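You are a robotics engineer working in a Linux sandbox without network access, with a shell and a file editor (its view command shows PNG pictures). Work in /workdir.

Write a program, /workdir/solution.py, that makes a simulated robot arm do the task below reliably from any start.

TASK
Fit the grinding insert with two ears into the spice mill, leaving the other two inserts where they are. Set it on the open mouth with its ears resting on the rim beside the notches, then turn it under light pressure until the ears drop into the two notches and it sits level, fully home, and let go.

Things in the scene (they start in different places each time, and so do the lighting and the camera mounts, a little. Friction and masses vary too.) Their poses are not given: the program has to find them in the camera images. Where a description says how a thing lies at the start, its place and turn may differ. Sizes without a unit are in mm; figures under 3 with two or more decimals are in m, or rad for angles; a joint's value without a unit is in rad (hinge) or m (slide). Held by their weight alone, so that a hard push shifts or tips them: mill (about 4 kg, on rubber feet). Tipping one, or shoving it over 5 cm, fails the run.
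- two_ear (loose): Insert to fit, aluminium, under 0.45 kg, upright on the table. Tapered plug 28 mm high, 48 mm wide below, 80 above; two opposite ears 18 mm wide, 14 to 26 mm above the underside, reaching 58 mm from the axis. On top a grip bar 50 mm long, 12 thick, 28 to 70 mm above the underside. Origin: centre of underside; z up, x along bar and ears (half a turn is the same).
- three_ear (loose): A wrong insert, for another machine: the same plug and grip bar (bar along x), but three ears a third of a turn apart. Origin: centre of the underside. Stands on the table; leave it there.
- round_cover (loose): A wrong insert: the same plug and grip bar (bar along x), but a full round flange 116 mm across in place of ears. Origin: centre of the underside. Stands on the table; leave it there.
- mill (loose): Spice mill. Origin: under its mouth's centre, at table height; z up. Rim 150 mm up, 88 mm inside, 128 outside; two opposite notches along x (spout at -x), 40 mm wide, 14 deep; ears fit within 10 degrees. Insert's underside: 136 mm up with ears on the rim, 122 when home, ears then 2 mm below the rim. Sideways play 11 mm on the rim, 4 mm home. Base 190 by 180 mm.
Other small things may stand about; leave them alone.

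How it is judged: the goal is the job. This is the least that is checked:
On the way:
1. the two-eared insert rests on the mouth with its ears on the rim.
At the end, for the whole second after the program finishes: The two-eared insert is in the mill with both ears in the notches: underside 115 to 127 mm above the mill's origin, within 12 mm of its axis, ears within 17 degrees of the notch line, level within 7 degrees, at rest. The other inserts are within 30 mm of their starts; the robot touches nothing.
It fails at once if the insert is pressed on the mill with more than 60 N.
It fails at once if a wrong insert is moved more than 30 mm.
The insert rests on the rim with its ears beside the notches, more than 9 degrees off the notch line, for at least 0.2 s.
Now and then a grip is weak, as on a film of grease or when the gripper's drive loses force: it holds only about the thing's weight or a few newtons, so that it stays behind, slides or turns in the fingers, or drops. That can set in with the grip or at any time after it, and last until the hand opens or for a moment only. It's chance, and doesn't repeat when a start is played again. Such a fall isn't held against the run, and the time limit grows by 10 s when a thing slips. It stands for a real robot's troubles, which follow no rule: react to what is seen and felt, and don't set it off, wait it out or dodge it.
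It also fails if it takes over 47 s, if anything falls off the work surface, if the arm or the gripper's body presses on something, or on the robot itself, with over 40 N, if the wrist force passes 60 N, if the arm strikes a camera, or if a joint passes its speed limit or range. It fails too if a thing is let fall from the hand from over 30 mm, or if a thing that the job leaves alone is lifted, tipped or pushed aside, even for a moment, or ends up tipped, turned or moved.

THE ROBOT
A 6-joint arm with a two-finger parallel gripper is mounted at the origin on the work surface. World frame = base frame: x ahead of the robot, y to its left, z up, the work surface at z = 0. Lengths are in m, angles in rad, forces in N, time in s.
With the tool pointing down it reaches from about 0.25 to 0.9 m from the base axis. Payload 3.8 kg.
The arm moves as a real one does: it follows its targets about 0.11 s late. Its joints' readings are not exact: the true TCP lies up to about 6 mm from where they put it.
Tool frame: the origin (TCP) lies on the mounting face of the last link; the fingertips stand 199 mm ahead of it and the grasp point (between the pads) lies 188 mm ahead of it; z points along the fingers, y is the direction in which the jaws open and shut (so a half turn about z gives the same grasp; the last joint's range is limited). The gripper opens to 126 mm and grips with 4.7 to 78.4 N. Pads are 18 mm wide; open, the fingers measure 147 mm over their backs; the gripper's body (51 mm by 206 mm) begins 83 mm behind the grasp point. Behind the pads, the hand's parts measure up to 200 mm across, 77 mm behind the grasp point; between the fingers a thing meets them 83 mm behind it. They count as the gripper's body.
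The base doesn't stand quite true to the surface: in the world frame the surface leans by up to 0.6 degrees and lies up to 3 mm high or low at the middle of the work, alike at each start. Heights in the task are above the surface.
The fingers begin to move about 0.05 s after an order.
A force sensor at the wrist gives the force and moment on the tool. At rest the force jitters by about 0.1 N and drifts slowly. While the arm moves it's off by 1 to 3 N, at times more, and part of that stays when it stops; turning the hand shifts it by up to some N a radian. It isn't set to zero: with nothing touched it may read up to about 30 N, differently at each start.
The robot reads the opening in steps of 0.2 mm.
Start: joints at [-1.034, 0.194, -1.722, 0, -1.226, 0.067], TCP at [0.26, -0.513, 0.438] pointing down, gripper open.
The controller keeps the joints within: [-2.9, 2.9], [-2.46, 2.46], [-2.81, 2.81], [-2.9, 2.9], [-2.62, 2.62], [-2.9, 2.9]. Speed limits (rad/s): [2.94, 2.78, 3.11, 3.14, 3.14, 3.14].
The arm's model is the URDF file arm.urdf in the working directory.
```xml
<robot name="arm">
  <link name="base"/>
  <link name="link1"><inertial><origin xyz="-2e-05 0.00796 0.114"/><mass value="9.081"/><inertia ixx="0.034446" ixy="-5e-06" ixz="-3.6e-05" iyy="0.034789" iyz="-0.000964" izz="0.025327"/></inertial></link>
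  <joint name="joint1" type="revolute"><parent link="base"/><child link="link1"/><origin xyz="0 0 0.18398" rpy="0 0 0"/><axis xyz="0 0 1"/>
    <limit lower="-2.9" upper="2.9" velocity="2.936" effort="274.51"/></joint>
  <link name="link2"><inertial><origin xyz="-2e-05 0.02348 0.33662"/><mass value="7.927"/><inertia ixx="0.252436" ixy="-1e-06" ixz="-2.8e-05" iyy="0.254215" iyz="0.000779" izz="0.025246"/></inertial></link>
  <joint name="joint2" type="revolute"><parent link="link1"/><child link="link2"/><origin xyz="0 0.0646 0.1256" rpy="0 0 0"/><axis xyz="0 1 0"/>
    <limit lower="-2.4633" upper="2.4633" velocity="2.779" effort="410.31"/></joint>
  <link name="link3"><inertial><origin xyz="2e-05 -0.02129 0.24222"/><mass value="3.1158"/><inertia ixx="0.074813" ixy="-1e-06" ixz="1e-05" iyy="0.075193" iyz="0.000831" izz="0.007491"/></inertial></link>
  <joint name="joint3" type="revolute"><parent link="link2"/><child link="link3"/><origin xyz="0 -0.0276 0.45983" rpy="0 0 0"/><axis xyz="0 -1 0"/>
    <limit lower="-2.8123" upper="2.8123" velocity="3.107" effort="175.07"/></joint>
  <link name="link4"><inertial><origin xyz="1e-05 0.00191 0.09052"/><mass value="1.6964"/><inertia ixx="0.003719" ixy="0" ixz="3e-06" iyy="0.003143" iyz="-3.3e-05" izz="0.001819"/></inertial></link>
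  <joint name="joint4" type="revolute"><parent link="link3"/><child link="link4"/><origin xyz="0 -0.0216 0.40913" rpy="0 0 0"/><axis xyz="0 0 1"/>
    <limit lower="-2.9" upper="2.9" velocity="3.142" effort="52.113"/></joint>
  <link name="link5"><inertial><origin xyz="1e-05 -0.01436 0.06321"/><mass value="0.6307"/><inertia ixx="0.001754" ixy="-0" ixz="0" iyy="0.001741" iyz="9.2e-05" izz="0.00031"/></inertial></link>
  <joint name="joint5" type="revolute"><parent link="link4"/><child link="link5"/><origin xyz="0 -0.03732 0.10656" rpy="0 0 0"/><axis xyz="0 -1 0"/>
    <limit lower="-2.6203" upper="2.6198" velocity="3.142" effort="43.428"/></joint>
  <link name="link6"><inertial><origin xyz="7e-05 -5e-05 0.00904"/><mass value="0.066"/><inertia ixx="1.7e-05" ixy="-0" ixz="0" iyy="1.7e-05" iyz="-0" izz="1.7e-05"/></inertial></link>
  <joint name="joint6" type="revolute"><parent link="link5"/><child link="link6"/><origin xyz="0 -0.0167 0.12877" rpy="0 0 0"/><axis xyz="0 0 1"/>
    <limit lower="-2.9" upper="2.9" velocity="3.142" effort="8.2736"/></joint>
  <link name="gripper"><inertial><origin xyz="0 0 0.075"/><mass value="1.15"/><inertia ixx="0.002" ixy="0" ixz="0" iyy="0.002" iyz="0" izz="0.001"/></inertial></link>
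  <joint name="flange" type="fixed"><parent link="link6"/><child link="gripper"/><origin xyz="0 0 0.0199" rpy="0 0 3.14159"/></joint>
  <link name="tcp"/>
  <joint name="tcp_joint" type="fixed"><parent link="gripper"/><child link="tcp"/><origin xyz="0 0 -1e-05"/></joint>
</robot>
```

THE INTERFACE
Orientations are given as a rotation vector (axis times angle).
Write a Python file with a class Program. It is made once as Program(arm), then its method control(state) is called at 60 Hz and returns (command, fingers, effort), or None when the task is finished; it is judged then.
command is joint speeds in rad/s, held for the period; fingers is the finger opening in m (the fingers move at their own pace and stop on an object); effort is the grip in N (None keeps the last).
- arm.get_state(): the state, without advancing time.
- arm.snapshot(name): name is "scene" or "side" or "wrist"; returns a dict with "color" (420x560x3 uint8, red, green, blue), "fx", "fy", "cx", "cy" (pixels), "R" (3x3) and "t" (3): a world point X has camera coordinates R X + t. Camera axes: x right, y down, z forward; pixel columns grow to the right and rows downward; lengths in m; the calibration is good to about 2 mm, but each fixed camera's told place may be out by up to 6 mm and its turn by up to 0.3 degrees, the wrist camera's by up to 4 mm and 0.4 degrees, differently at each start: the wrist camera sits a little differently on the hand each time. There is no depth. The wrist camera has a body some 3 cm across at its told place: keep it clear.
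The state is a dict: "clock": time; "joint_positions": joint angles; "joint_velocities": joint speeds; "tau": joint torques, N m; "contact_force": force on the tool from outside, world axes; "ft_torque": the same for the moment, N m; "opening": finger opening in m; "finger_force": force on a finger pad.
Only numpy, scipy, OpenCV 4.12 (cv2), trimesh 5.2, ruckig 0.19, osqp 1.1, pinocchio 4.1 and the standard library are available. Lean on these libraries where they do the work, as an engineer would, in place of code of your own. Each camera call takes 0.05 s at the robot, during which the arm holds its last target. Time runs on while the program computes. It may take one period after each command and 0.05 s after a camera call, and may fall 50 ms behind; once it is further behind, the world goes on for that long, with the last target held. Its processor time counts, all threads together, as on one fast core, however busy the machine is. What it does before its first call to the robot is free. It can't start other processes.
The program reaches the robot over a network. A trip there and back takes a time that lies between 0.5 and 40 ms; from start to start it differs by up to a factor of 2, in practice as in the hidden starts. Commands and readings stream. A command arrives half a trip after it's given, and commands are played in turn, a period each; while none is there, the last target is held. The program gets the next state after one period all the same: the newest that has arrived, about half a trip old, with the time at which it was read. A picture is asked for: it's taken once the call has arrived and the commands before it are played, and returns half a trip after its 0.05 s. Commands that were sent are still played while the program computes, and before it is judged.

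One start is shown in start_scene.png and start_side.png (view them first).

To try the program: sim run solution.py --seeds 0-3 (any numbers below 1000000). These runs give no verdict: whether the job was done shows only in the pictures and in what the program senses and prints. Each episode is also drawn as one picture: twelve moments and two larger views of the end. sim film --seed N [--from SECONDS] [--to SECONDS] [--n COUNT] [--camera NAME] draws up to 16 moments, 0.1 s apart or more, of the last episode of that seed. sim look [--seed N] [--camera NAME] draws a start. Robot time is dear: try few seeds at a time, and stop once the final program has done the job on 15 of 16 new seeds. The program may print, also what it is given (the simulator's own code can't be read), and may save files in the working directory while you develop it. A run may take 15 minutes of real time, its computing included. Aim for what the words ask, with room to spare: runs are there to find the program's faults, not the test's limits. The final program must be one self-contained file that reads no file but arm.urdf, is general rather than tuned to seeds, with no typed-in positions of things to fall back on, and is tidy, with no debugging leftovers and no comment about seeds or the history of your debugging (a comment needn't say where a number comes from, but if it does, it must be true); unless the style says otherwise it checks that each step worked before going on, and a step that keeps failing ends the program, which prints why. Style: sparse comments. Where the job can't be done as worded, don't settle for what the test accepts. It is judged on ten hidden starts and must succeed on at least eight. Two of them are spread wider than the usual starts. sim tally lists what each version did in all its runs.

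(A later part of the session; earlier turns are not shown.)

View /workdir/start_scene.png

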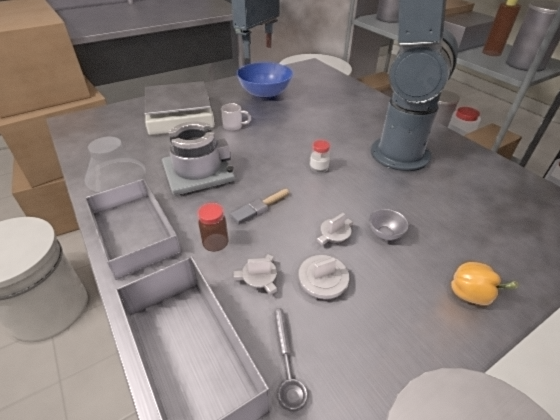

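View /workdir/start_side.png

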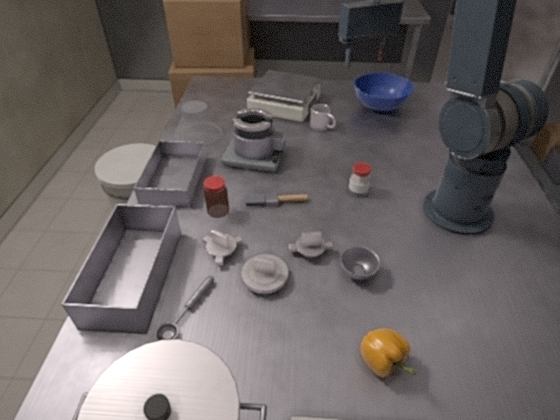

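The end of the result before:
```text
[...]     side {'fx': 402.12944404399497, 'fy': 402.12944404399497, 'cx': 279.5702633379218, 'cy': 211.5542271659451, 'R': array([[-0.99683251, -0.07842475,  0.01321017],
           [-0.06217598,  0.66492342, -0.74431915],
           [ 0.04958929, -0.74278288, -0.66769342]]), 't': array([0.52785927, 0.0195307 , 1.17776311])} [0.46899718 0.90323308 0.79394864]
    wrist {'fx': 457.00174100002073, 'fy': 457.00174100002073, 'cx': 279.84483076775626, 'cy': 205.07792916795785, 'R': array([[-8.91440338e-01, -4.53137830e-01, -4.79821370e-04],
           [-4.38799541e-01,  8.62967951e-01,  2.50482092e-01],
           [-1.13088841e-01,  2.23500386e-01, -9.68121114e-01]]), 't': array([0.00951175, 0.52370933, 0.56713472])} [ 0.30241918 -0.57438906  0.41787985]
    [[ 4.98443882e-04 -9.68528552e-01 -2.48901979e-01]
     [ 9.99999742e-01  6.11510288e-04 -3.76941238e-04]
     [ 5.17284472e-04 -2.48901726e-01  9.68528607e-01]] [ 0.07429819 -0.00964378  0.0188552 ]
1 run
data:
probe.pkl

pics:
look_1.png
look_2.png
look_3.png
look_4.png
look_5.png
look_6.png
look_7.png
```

```bash
cd /workdir; cat > /tmp/a.py <<'E'
import pickle,numpy as np,cv2
d=pickle.load(open('data/probe.pkl','rb'))
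c=d['scene']
def bp(u,v,z):
    o=-c['R'].T@c['t'];r=c['R'].T@np.array([(u-c['cx'])/c['fx'],(v-c['cy'])/c['fy'],1]);return (o+r*(z-o[2])/r[2]).round(3)
print(bp(218,128,.15),bp(312,217,.028),bp(255,246,.028),bp(322,292,.028),bp(204,204,.1),bp(363,222,.04))
cv2.imwrite('/tmp/m.png',np.hstack([cv2.resize(d[n]['color'][90:330,160:400,::-1],None,fx=4,fy=4,interpolation=cv2.INTER_CUBIC) for n in ['scene','side']]))
E
python3 /tmp/a.py
```

View /tmp/m.png

```text
[ 0.555 -0.18   0.15 ] [0.461 0.149 0.028] [0.633 0.154 0.028] [0.575 0.341 0.028] [0.699 0.031 0.1  ] [0.371 0.24  0.04 ]
```

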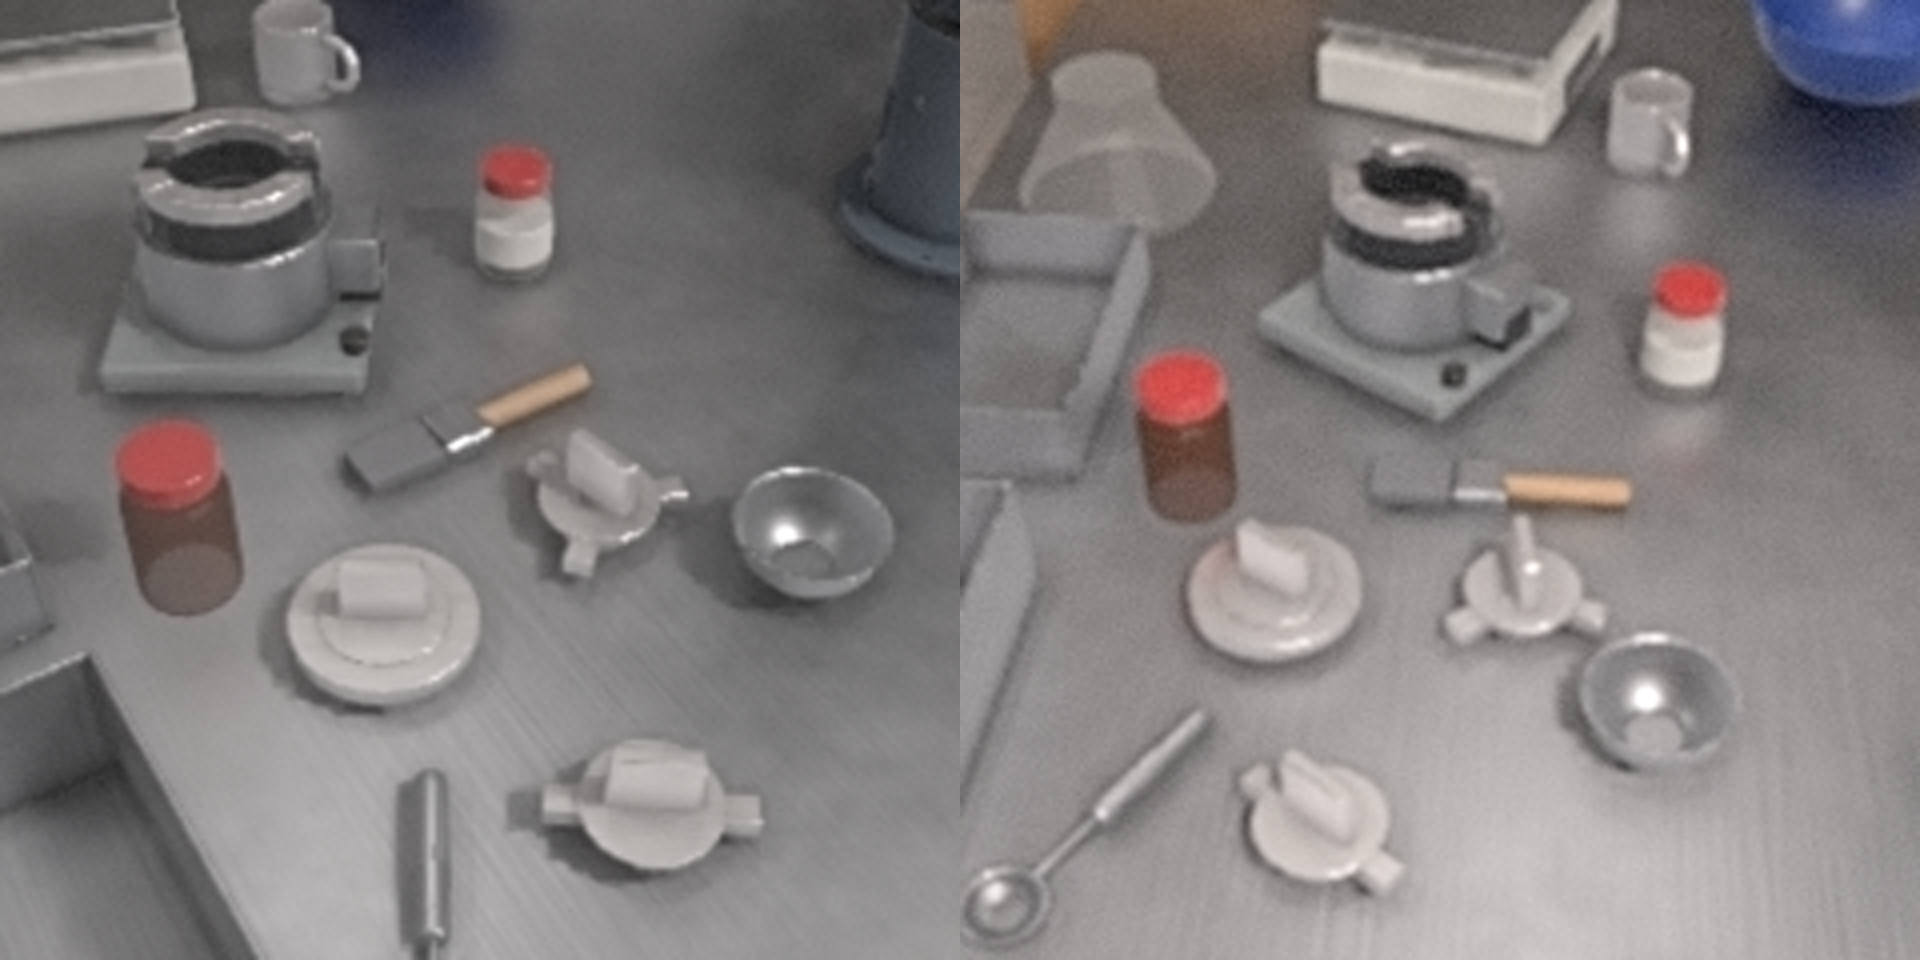

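```bash
cd /workdir; cat > dev/survey.py <<'E'
import numpy as np, pickle, time, os
import pinocchio as pin
DT=1/60
def down(yaw):
    c,s=np.cos(yaw),np.sin(yaw); return np.array([[c,s,0],[s,-c,0],[0,0,-1.]])
class Program:
    def __init__(s,arm):
        s.arm=arm
        s.m=pin.buildModelFromUrdf('arm.urdf');s.d=s.m.createData();s.f=s.m.getFrameId('tcp')
        s.st=arm.get_state();s.q=np.array(s.st['joint_positions']);s.g=s.run();s.open=0.126;s.out=[];s.log=[]
    def fk(s,q):
        pin.framesForwardKinematics(s.m,s.d,q);return s.d.oMf[s.f].copy()
    def ik(s,p,yaw):
        q=s.q.copy()
        for i in range(4):
            T=s.fk(q);e=np.r_[p-T.translation,pin.log3(down(yaw)@T.rotation.T)]
            q+=np.linalg.solve(pin.computeFrameJacobian(s.m,s.d,q,s.f,pin.LOCAL_WORLD_ALIGNED),e)
        return q
    def move(s,p,yaw,T):
        A=s.fk(s.q);p0=A.translation;y0=np.arctan2(A.rotation[1,0],A.rotation[0,0]);n=int(T*60)
        for i in range(1,n+1):
            u=i/n;u=u**3*(10-15*u+6*u*u);q=s.ik(p0+u*(np.array(p)-p0),y0+u*(yaw-y0));v=(q-s.q)/DT;s.q=q;yield v
        for i in range(24): yield np.zeros(6)
    def snap(s,n):
        c=s.arm.snapshot(n);c['name']=n;c['q']=s.st['joint_positions'];c['opening']=s.st['opening'];s.out.append(c)
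    def run(s):
        s.snap('scene');s.snap('side');s.snap('wrist')
        yield from s.move([.55,-.18,.46],0,1.3);s.snap('wrist')
        print(s.q-s.st['joint_positions'],s.st['contact_force'])
        yield from s.move([.53,.22,.50],0,1.3);s.snap('wrist')
        print(s.q-s.st['joint_positions'],s.st['contact_force'])
        s.open=.05
        yield from s.move([.53,.22,.38],0,.8);s.snap('wrist')
        print(s.q-s.st['joint_positions'],s.st['contact_force'])
        k=len([f for f in os.listdir('data') if f.startswith('sv')])
        pickle.dump((s.out,s.log),open(f'data/sv_{time.time_ns()}.pkl','wb'))
    def control(s,st):
        s.st=st;s.log.append((s.q.copy(),st));v=next(s.g,None)
        return None if v is None else (v,s.open,None)
E
sim run dev/survey.py --seeds 0-5; ls data pics
```

```text
seed 0: ran (6.22 s)
  peaks (forces smoothed over 0.04 s; joint_speed as a share of its limit): {'wrist_N': 1.87, 'joint_speed': 0.41}
  printed:
    [ 1.44946623e-05  2.17555187e-03  4.38205271e-04 -7.77687846e-05
     -6.33235474e-04 -9.66550370e-05] [  7.80521988  15.92967548 -28.14163189]
    [-1.81556462e-04  1.92766417e-03  3.17025889e-04 -6.57243552e-05
      5.36339978e-05  1.14691831e-04] [  7.42707881  16.26712827 -28.25368277]
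    [-1.80303032e-04 -8.45931190e-04 -2.69869916e-03 -6.92428597e-05
      5.58661066e-04  5.47920511e-05] [  7.73638117  16.1539584  -27.69977294]
seed 1: ran (6.22 s)
  peaks (forces smoothed over 0.04 s; joint_speed as a share of its limit): {'wrist_N': 1.87, 'joint_speed': 0.41}
  printed:
    [ 1.80244857e-05  2.17831151e-03  4.63916462e-04 -6.81026883e-05
     -6.33337930e-04 -7.38797470e-05] [  2.6840975  -14.9623683   -6.74825342]
    [-1.85389024e-04  1.95206673e-03  2.97133736e-04 -8.91113792e-05
      5.09752555e-05  1.45054163e-04] [  2.74549797 -15.0212505   -7.58617637]
    [-1.57929972e-04 -8.54569884e-04 -2.70949341e-03 -7.02087543e-05
      5.55513462e-04  7.59833840e-05] [  3.10324918 -15.01960361  -7.15395388]
seed 2: ran (6.22 s)
  peaks (forces smoothed over 0.04 s; joint_speed as a share of its limit): {'wrist_N': 1.87, 'joint_speed': 0.41}
  printed:
    [ 2.77276104e-05  2.18011621e-03  4.36570202e-04 -6.86478000e-05
     -6.43155154e-04 -6.80528865e-05] [ -0.85832976  -6.29187326 -24.16135545]
    [-1.67920078e-04  1.93191947e-03  2.95281016e-04 -7.77553693e-05
      4.45395713e-05  1.45148592e-04] [ -0.73869893  -6.35863106 -23.57508789]
    [-1.63733866e-04 -8.56846028e-04 -2.73286696e-03 -6.36448001e-05
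      5.47429610e-04  9.09008218e-05] [ -0.44672755  -6.01740965 -23.81692617]
seed 3: ran (6.22 s)
  peaks (forces smoothed over 0.04 s; joint_speed as a share of its limit): {'wrist_N': 1.87, 'joint_speed': 0.41}
  printed:
    [ 2.17587394e-05  2.18112745e-03  4.68594972e-04 -7.98250077e-05
     -6.26604006e-04 -8.41091947e-05] [ 7.44484528 -0.6371011   0.37530314]
    [-1.81424282e-04  1.93247052e-03  2.90173806e-04 -7.52744802e-05
      6.03456882e-05  1.40414624e-04] [ 7.26579228 -0.3890992   0.16977895]
    [-1.73435757e-04 -8.53978036e-04 -2.73238269e-03 -6.33834239e-05
      5.70613482e-04  8.44147740e-05] [7.38768468 0.34197695 0.25436442]
seed 4: ran (6.21 s)
  peaks (forces smoothed over 0.04 s; joint_speed as a share of its limit): {'wrist_N': 1.87, 'joint_speed': 0.41}
  printed:
    [ 2.80506550e-05  2.18050510e-03  4.41289646e-04 -7.44663773e-05
     -6.26706892e-04 -7.04735781e-05] [-18.43852765  -1.41227642  -5.91539991]
    [-1.78852575e-04  1.94886486e-03  2.84089172e-04 -7.38656646e-05
      5.00131037e-05  1.32231453e-04] [-18.54991237  -1.02240484  -5.76586862]
    [-1.65465902e-04 -8.64660155e-04 -2.71514584e-03 -7.41323473e-05
      5.66974729e-04  8.62056880e-05] [-18.47165379  -1.38834054  -5.21259738]
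seed 5: ran (6.22 s)
  peaks (forces smoothed over 0.04 s; joint_speed as a share of its limit): {'wrist_N': 1.87, 'joint_speed': 0.41}
  printed:
    [ 2.82093431e-05  2.17705440e-03  4.64809509e-04 -6.80685213e-05
     -6.24645452e-04 -9.22735319e-05] [  3.75879502 -19.84742414  -3.9202202 ]
    [-1.80857990e-04  1.93434391e-03  2.89551655e-04 -7.32979547e-05
      7.09417993e-05  1.25314710e-04] [  3.47028633 -19.8472488   -3.80335666]
    [-1.72962756e-04 -8.58063191e-04 -2.71833710e-03 -6.53194362e-05
      5.57582265e-04  8.51026065e-05] [  3.36642581 -19.80469752  -3.79423382]
seed 0 drawn, picture: /workdir/pics/film_7_0.png
seed 1 drawn, picture: /workdir/pics/film_7_1.png
seed 2 drawn, picture: /workdir/pics/film_7_2.png
seed 3 drawn, picture: /workdir/pics/film_7_3.png
seed 4 drawn, picture: /workdir/pics/film_7_4.png
seed 5 drawn, picture: /workdir/pics/film_7_5.png
6 run
data:
probe.pkl
sv_1799224169953502430.pkl
sv_1799224170327010667.pkl
sv_1799224171025659767.pkl
sv_1799224171033765382.pkl
sv_1799224176883638887.pkl
sv_1799224176887731390.pkl

pics:
film_7_0.png
film_7_1.png
film_7_2.png
film_7_3.png
film_7_4.png
film_7_5.png
look_1.png
look_2.png
look_3.png
look_4.png
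look_5.png
look_6.png
look_7.png
```

```bash
cd /workdir; cat > /tmp/a.py <<'E'
import pickle,numpy as np,cv2,glob
D=[pickle.load(open(f,'rb'))[0] for f in sorted(glob.glob('data/sv*'))]
for k in (0,1):
  cv2.imwrite(f'/tmp/m{k}.png',np.vstack([np.hstack([d[i]['color'][...,::-1] for i in (3,4,5)]) for d in D[3*k:3*k+3]]))
E
python3 /tmp/a.py
```

View /tmp/m0.png

View /tmp/m1.png

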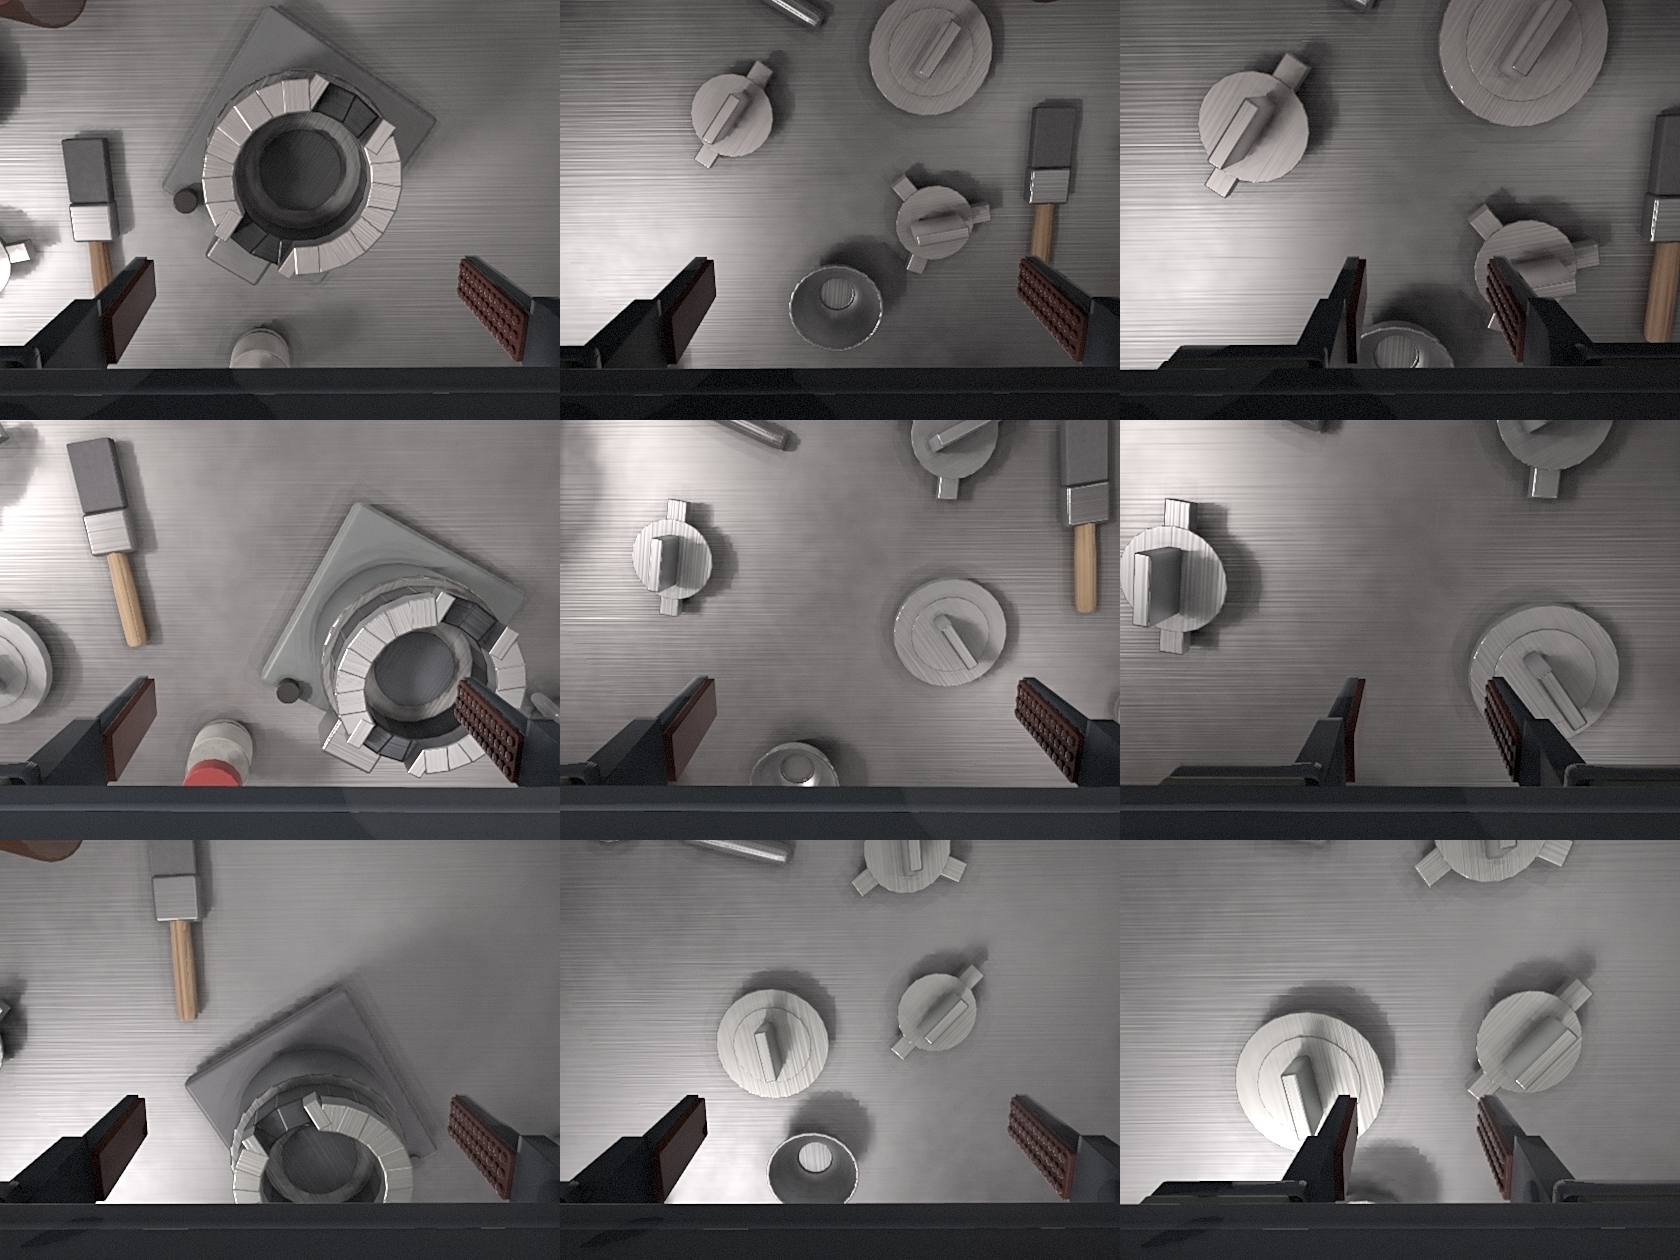

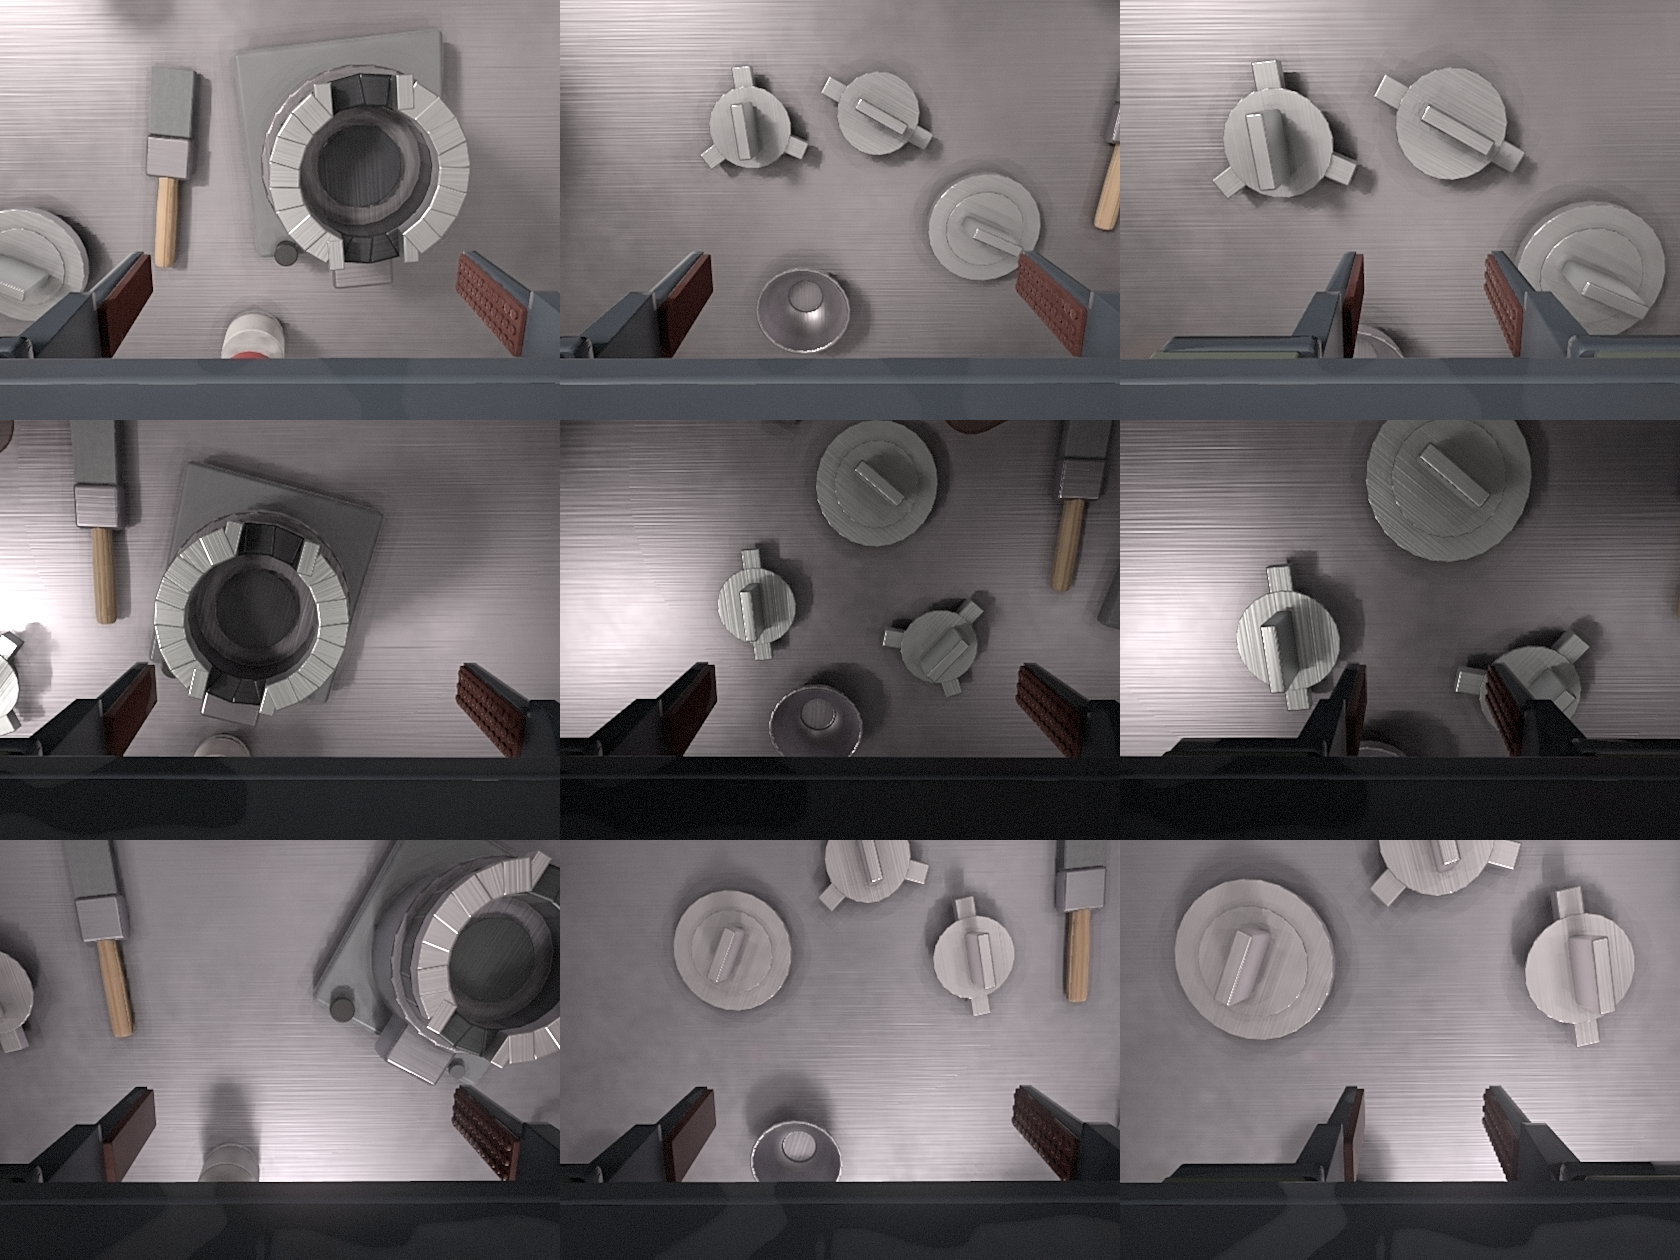

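```bash
cd /workdir; cat > dev/vision.py <<'E'
import cv2
import numpy as np
import pinocchio as pin
from scipy.ndimage import maximum_filter

cv2.setNumThreads(1)

PLUG_R, PLUG_H = 0.040, 0.028
EAR_REACH, EAR_HALF, EAR_BOTTOM, EAR_TOP = 0.058, 0.009, 0.014, 0.026
BAR_HALF_LENGTH, BAR_HALF, BAR_TOP = 0.025, 0.006, 0.070
RIM_IN, RIM_OUT, RIM_Z = 0.044, 0.064, 0.150
NOTCH_HALF, NOTCH_Z = 0.020, 0.136
REACH = (0.25, 0.90)


def rot_z(angle):
    return pin.rpy.rpyToMatrix(0.0, 0.0, angle)


def upright(position, yaw):
    return pin.SE3(rot_z(yaw), np.array(position, float))


def heading(pose):
    return np.arctan2(pose.rotation[1, 0], pose.rotation[0, 0])


class Shape:
    """Sampled edges of a thing, and the solids of it that can hide them."""

    def __init__(self):
        self.points, self.tangents, self.bright = (np.zeros((0, 3)) for _ in range(3))
        self.parts = np.zeros(0, str)
        self.boxes, self.rings = [], []

    def add(self, part, points, tangents, bright=0.0):
        self.points = np.vstack([self.points, points])
        self.tangents = np.vstack([self.tangents, np.broadcast_to(tangents, points.shape)])
        self.bright = np.vstack([self.bright, np.broadcast_to(bright, points.shape)])
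        self.parts = np.append(self.parts, [part] * len(points))

    def line(self, part, a, b, spacing, bright=0.0):
        span = np.subtract(b, a)
        length = np.linalg.norm(span)
        count = max(2, round(length / spacing))
        self.add(part, a + np.outer((np.arange(count) + 0.5) / count, span), span / length, bright)

    def circle(self, part, radius, z, spacing, gap=-1.0, bright=(0, 0)):
        """`bright` points (outward, upward) to the brighter side, where that is known."""
        angle = np.linspace(0, 2 * np.pi, round(2 * np.pi * radius / spacing), endpoint=False)
        angle = angle[radius * np.abs(np.sin(angle)) > gap]
        out = np.c_[np.cos(angle), np.sin(angle), 0 * angle]
        up = np.array([0, 0, 1.0])
        self.add(part, radius * out + z * up, np.cross(up, out), bright[0] * out + bright[1] * up)

    def visible(self, eye):
        ray = eye - self.points
        start = self.points + 0.001 * ray / np.linalg.norm(ray, axis=1, keepdims=True)
        seen = np.ones(len(ray), bool)
        for low, high in self.boxes:
            a, b = (low - start) / (ray + 1e-12), (high - start) / (ray + 1e-12)
            seen &= np.maximum(np.minimum(a, b).max(1), 0) > np.maximum(a, b).min(1)
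        for inner, outer, z in self.rings:
            along = (z - start[:, 2]) / (ray[:, 2] + 1e-12)
            radius = np.linalg.norm(start[:, :2] + along[:, None] * ray[:, :2], axis=1)
            seen &= ~((along > 0) & (radius >= inner) & (radius < outer))
        return seen


def insert_shape(ears, spacing, bar=True, flange=False):
    shape = Shape()
    shape.circle("plug", PLUG_R, PLUG_H, spacing)
    shape.rings.append((0, PLUG_R, PLUG_H))
    if flange:
        shape.circle("flange", EAR_REACH, EAR_TOP, spacing)
    for k in range(ears):
        corners = np.array([[PLUG_R, -EAR_HALF, EAR_TOP], [EAR_REACH, -EAR_HALF, EAR_TOP],
                            [EAR_REACH, EAR_HALF, EAR_TOP], [PLUG_R, EAR_HALF, EAR_TOP]])
        corners = corners @ rot_z(2 * np.pi * k / ears).T
        for a, b in zip(corners, corners[1:]):
            shape.line(f"ear{k}", a, b, 0.7 * spacing)
    if bar:
        high = np.array([BAR_HALF_LENGTH, BAR_HALF, BAR_TOP])
        corners = high * [[1, 1, 1], [-1, 1, 1], [-1, -1, 1], [1, -1, 1]]
        for a, b in zip(corners, np.roll(corners, 1, 0)):
            shape.line("bar", a, b, spacing)
        shape.boxes.append((np.array([-BAR_HALF_LENGTH, -BAR_HALF, PLUG_H]), high))
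    return shape


def mill_shape(spacing, notches=True, from_above=False):
    shape = Shape()
    gap = NOTCH_HALF if notches else -1.0
    shape.circle("inner", RIM_IN, RIM_Z, spacing, gap, (1, 0))
    shape.circle("outer", RIM_OUT, RIM_Z, 1.5 * spacing, gap)
    if not from_above:
        shape.circle("band", RIM_IN, NOTCH_Z, spacing, gap, (0, 1))
        shape.circle("band", RIM_OUT, NOTCH_Z, spacing, gap, (0, 1))
        shape.rings += [(RIM_IN, RIM_OUT, RIM_Z), (RIM_IN, RIM_OUT, NOTCH_Z), (0, RIM_IN, RIM_Z - 1)][:2]
    if notches:
        for sx in (-1, 1):
            for sy in (-1, 1):
                a, b = (np.array([sx * np.sqrt(r * r - NOTCH_HALF ** 2), sy * NOTCH_HALF, RIM_Z])
                        for r in (RIM_IN, RIM_OUT))
                shape.line("notch", a, b, 0.6 * spacing, (0, sy, 0))
    return shape


class View:
    """One picture with its edge features."""

    def __init__(self, shot, blur):
        self.to_camera = pin.SE3(np.array(shot["R"], float), np.array(shot["t"], float))
        self.eye = self.to_camera.inverse().translation.copy()
        self.focal = np.array([shot["fx"], shot["fy"]])
        self.centre = np.array([shot["cx"], shot["cy"]])
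        self.image = np.log(shot["color"].astype(np.float32) + 20)
        gx, gy = self.gradient(blur)
        xx, yy, xy = (cv2.GaussianBlur((a * b).mean(2), (0, 0), 0.6 * blur)
                      for a, b in ((gx, gx), (gy, gy), (gx, gy)))
        energy = xx + yy + 3 * np.median((xx + yy)[::4, ::4])
        signed = np.sqrt(energy + (0.04 / blur) ** 2)
        self.features = np.dstack([(xx - yy) / energy, 2 * xy / energy,
                                   gx.mean(2) / signed, gy.mean(2) / signed]).astype(np.float32)
        self.fine = self.gradient(0.8)

    def gradient(self, blur):
        smooth = cv2.GaussianBlur(self.image, (0, 0), blur)
        return (cv2.Sobel(smooth, -1, 1, 0, scale=0.125), cv2.Sobel(smooth, -1, 0, 1, scale=0.125))

    def project(self, points):
        local = points @ self.to_camera.rotation.T + self.to_camera.translation
        return self.focal * local[..., :2] / np.maximum(local[..., 2:], 0.01) + self.centre

    def edges(self, shape, pose):
        """Visible edge points: mask, world points, pixels, image normals, sign of the step."""
        seen = shape.visible(pose.actInv(self.eye))
        turn = pose.rotation.T
        points = shape.points[seen] @ turn + pose.translation
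        pixels = self.project(points)
        along = self.project(points + 1e-3 * shape.tangents[seen] @ turn) - pixels
        normals = along[:, ::-1] * [1, -1] / (np.linalg.norm(along, axis=1, keepdims=True) + 1e-9)
        across = self.project(points + 1e-3 * shape.bright[seen] @ turn) - pixels
        return seen, points, pixels, normals, np.sign((across * normals).sum(1))

    def match(self, shape, pose, shifts):
        """Mean edge agreement of the shape at `pose`, for each horizontal shift."""
        _, points, _, normals, sign = self.edges(shape, pose)
        nx, ny = normals.T
        weights = np.c_[(nx * nx - ny * ny) * (sign == 0), 2 * nx * ny * (sign == 0),
                        nx * sign, ny * sign].astype(np.float32)
        turn = self.to_camera.rotation
        base = (points @ turn.T + self.to_camera.translation).astype(np.float32)
        moved = (shifts @ turn[:, :2].T).astype(np.float32)
        depth = np.maximum(moved[:, None, 2] + base[:, 2], np.float32(0.01))
        u, v = ((moved[:, None, k] + base[:, k]) / depth * float(self.focal[k]) + float(self.centre[k])
                for k in (0, 1))
        values = cv2.remap(self.features, u, v, cv2.INTER_LINEAR)
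        return values.reshape(len(shifts), -1) @ weights.ravel() / len(points)

    def search(self, shape, poses, half, step):
        """Best (score, pose) among `poses`, each shifted over a square grid."""
        shifts = square_grid(half, step)
        scores = np.array([self.match(shape, pose, shifts) for pose in poses])
        i, j = np.unravel_index(scores.argmax(), scores.shape)
        return float(scores[i, j]), pin.SE3(poses[i].rotation, poses[i].translation + [*shifts[j], 0])

    def fit(self, shape, pose, spread, usable=None, reaches=(7, 5, 4, 3, 2, 2)):
        """Fit the pose to the edges; `spread` is its prior, in the shape's own frame.
        Returns the pose and, for each part, the share of its edge that was found."""
        offset = np.zeros(6)
        spread = np.array(spread)
        for reach in reaches:
            seen, points, pixels, normals, sign = self.edges(shape, pose)
            steps = np.arange(-reach - 0.5, reach + 0.6, 0.5)
            probes = (pixels[:, None] + steps[:, None] * normals[:, None]).astype(np.float32)
            gx, gy = (cv2.remap(g, probes, None, cv2.INTER_LINEAR) for g in self.fine)
            nx, ny = normals.T[:, :, None, None]
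            across, along = gx * nx + gy * ny, gy * nx - gx * ny
            strength = np.where(sign[:, None] == 0, np.sqrt((across ** 2).mean(2)),
                                sign[:, None] * across.mean(2)) - 0.7 * np.sqrt((along ** 2).mean(2))
            middle = strength[:, 1:-1]
            peaks = (middle >= strength[:, :-2]) & (middle > strength[:, 2:]) & (middle > 0.006)
            merit = peaks * np.sqrt(np.abs(middle)) * np.exp(-0.5 * (steps[1:-1] / reach) ** 2)
            k, rows = merit.argmax(1) + 1, np.arange(len(points))
            a, b, c = (strength[rows, k + d] for d in (-1, 0, 1))
            error = steps[k] + 0.25 * np.clip((a - c) / np.minimum(a - 2 * b + c, -1e-9), -1, 1)
            counted = np.ones(len(points), bool) if usable is None else usable(points)
            found = peaks.any(1) & counted
            weight = found * np.sqrt(np.clip(b / 0.03, 0, 1) / (1 + (error / (0.4 * reach)) ** 2))
            local = shape.points[seen]
            motions = [np.broadcast_to(e, local.shape) for e in np.eye(3)]
            motions += [np.cross(e, local) for e in np.eye(3)]
            jacobian = np.array([((self.project(points + 1e-5 * m @ pose.rotation.T) - pixels)
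                                  * normals).sum(1) / 1e-5 for m in motions]).T
            change = np.linalg.lstsq(np.vstack([jacobian * weight[:, None], np.diag(1 / spread)]),
                                     np.r_[error * weight, -offset / spread], rcond=None)[0]
            offset += change
            pose = pose * pin.SE3(pin.exp3(change[3:]), change[:3])
        good, parts = found & (np.abs(error) < 1.5), shape.parts[seen]
        support = {str(p): float(good[counted & (parts == p)].mean()) for p in set(parts[counted])}
        return pose, support


def square_grid(half, step):
    axis = np.arange(-round(half / step), round(half / step) + 1) * step
    return np.stack(np.meshgrid(axis, axis, indexing="ij"), -1).reshape(-1, 2)


def turns(position, period, step):
    return [upright(position, yaw) for yaw in np.radians(np.arange(0, period, step))]


def scan_table(views, shape, count):
    """Likeliest places of a round shape on the table within the arm's reach."""
    step, side = 0.004, 41
    shifts = square_grid(step * (side // 2), step)
    tile = step * side
    xs, ys = np.arange(tile / 2, REACH[1], tile), np.arange(tile / 2 - REACH[1], REACH[1], tile)
    total = 0
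    for view in views:
        scores = np.block([[view.match(shape, upright([x, y, 0], 0), shifts).reshape(side, side)
                            for y in ys] for x in xs])
        total = total + cv2.GaussianBlur(maximum_filter(scores, 5), (0, 0), 1)
    cells = np.argwhere(total == maximum_filter(total, 15))
    cells = cells[np.argsort(-total[tuple(cells.T)])]
    places = (cells - side // 2) * step + [xs[0], ys[0]]
    radius = np.linalg.norm(places, axis=1)
    return places[(radius > REACH[0]) & (radius < REACH[1])][:count]


def rank_places(views, shape, places):
    """(score, pose) of a shape with half-turn symmetry near each place, best first."""
    ranked = []
    shifts = square_grid(0.0125, 0.0025)
    for place in places:
        poses = turns([*place, 0], 180, 10)
        scores = np.array([[view.match(shape, pose, shifts) for pose in poses] for view in views])
        best = scores.max(2).mean(0)
        i = best.argmax()
        shift = shifts[scores[:, i].argmax(1)].mean(0)
        ranked.append((float(best[i]), upright([*(place + shift), 0], heading(poses[i]))))
    return sorted(ranked, key=lambda entry: -entry[0])
E
cat > dev/t1.py <<'E'
import pickle,glob,time,sys
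sys.path.insert(0,'dev')
from vision import *
np.set_printoptions(precision=4,suppress=True)
D=[pickle.load(open(f,'rb'))[0] for f in sorted(glob.glob('data/sv*'))]
def draw(im,v,sh,p,col,s=1):
    for u in v.edges(sh,p)[2]: cv2.circle(im,tuple(np.round((u+.5)*s-.5).astype(int)),1 if s>1 else 0,col,-1)
ims=[]
for d in D:
    t=time.process_time()
    V=[View(c,.9) for c in d[:2]];t1=time.process_time()
    M=rank_places(V,mill_shape(.007),scan_table(V,mill_shape(.014,False),4));t2=time.process_time()
    pl=scan_table(V,insert_shape(0,.009,False),14)
    I=rank_places(V,insert_shape(2,.006),pl)
    print('time',t1-t,t2-t1,time.process_time()-t2)
    for L in (M,I): print([(round(s,2),p.translation[:2].round(3).tolist(),round(np.degrees(heading(p)))) for s,p in L[:4]])
    print('ring rank',np.linalg.norm(pl-I[0][1].translation[:2],axis=1).argmin())
    im=cv2.resize(d[0]['color'][...,::-1],None,fx=2,fy=2)
    draw(im,V[0],mill_shape(.007),M[0][1],(0,0,255),2);draw(im,V[0],insert_shape(2,.006),I[0][1],(0,255,0),2)
    ims.append(im[140:720,280:840])
    T=d[2];print('cam',-T['R'].T@T['t'],T['fx'],T['cx'],T['cy'])
cv2.imwrite('/tmp/m.png',np.vstack([np.hstack(ims[:3]),np.hstack(ims[3:6])]))
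E
OMP_NUM_THREADS=1 OPENBLAS_NUM_THREADS=1 python3 dev/t1.py
```

View /tmp/m.png

```text
time 0.05320707100000005 0.17884296699999996 0.17531080499999996
[(0.77, [0.562, -0.167], 150), (0.34, [0.558, -0.275], 20), (0.31, [0.552, 0.023], 170), (0.25, [0.215, -0.387], 170)]
[(0.54, [0.572, 0.341], 140), (0.44, [0.496, -0.367], 130), (0.42, [0.64, -0.541], 130), (0.4, [0.463, 0.14], 100)]
ring rank 0
cam [ 0.3024 -0.5744  0.4179] 457.00174100002073 279.84483076775626 205.07792916795785
time 0.048336207999999936 0.17858340699999997 0.1676317690000001
[(0.71, [0.513, -0.241], 160), (0.34, [0.533, -0.052], 0), (0.28, [0.528, -0.161], 170), (0.21, [0.31, -0.397], 150)]
[(0.61, [0.558, 0.412], 170), (0.45, [0.535, -0.506], 30), (0.4, [0.657, -0.537], 120), (0.39, [0.294, 0.498], 160)]
ring rank 4
cam [ 0.3024 -0.5744  0.4179] 457.00174100002073 279.84483076775626 205.07792916795785
time 0.043542584000000106 0.173452253 0.17458588400000008
[(0.69, [0.451, -0.181], 30), (0.3, [0.426, -0.285], 30), (0.28, [0.45, -0.006], 20), (0.24, [0.294, -0.407], 150)]
[(0.46, [0.522, 0.142], 140), (0.43, [0.655, -0.544], 120), (0.42, [0.671, 0.172], 10), (0.42, [0.518, -0.504], 120)]
ring rank 5
cam [ 0.3024 -0.5744  0.4179] 457.00174100002073 279.84483076775626 205.07792916795785
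time 0.04285004299999984 0.18058214900000014 0.16730510899999995
[(0.75, [0.57, -0.217], 0), (0.3, [0.549, -0.033], 20), (0.29, [0.604, -0.114], 0), (0.29, [0.634, -0.042], 150)]
[(0.61, [0.576, 0.199], 60), (0.43, [0.51, -0.615], 130), (0.42, [0.562, 0.325], 10), (0.42, [0.5, -0.404], 20)]
ring rank 1
cam [ 0.3024 -0.5744  0.4179] 457.00174100002073 279.84483076775626 205.07792916795785
time 0.042278182 0.17752758700000015 0.16973546100000014
[(0.81, [0.548, -0.138], 170), (0.36, [0.556, -0.24], 160), (0.32, [0.55, 0.034], 10), (0.29, [0.584, -0.037], 130)]
[(0.53, [0.501, 0.323], 0), (0.42, [0.647, -0.546], 130), (0.4, [0.458, 0.136], 140), (0.4, [0.518, -0.512], 120)]
ring rank 4
cam [ 0.3024 -0.5744  0.4179] 457.00174100002073 279.84483076775626 205.07792916795785
time 0.042654422000000025 0.17642303599999964 0.17577115500000007
[(0.77, [0.595, -0.305], 150), (0.37, [0.614, -0.216], 170), (0.29, [0.295, -0.423], 150), (0.29, [0.606, -0.117], 150)]
[(0.53, [0.567, 0.107], 10), (0.48, [0.638, -0.53], 10), (0.47, [0.658, 0.209], 20), (0.42, [0.518, -0.518], 120)]
ring rank 7
cam [ 0.3024 -0.5744  0.4179] 457.00174100002073 279.84483076775626 205.07792916795785
```

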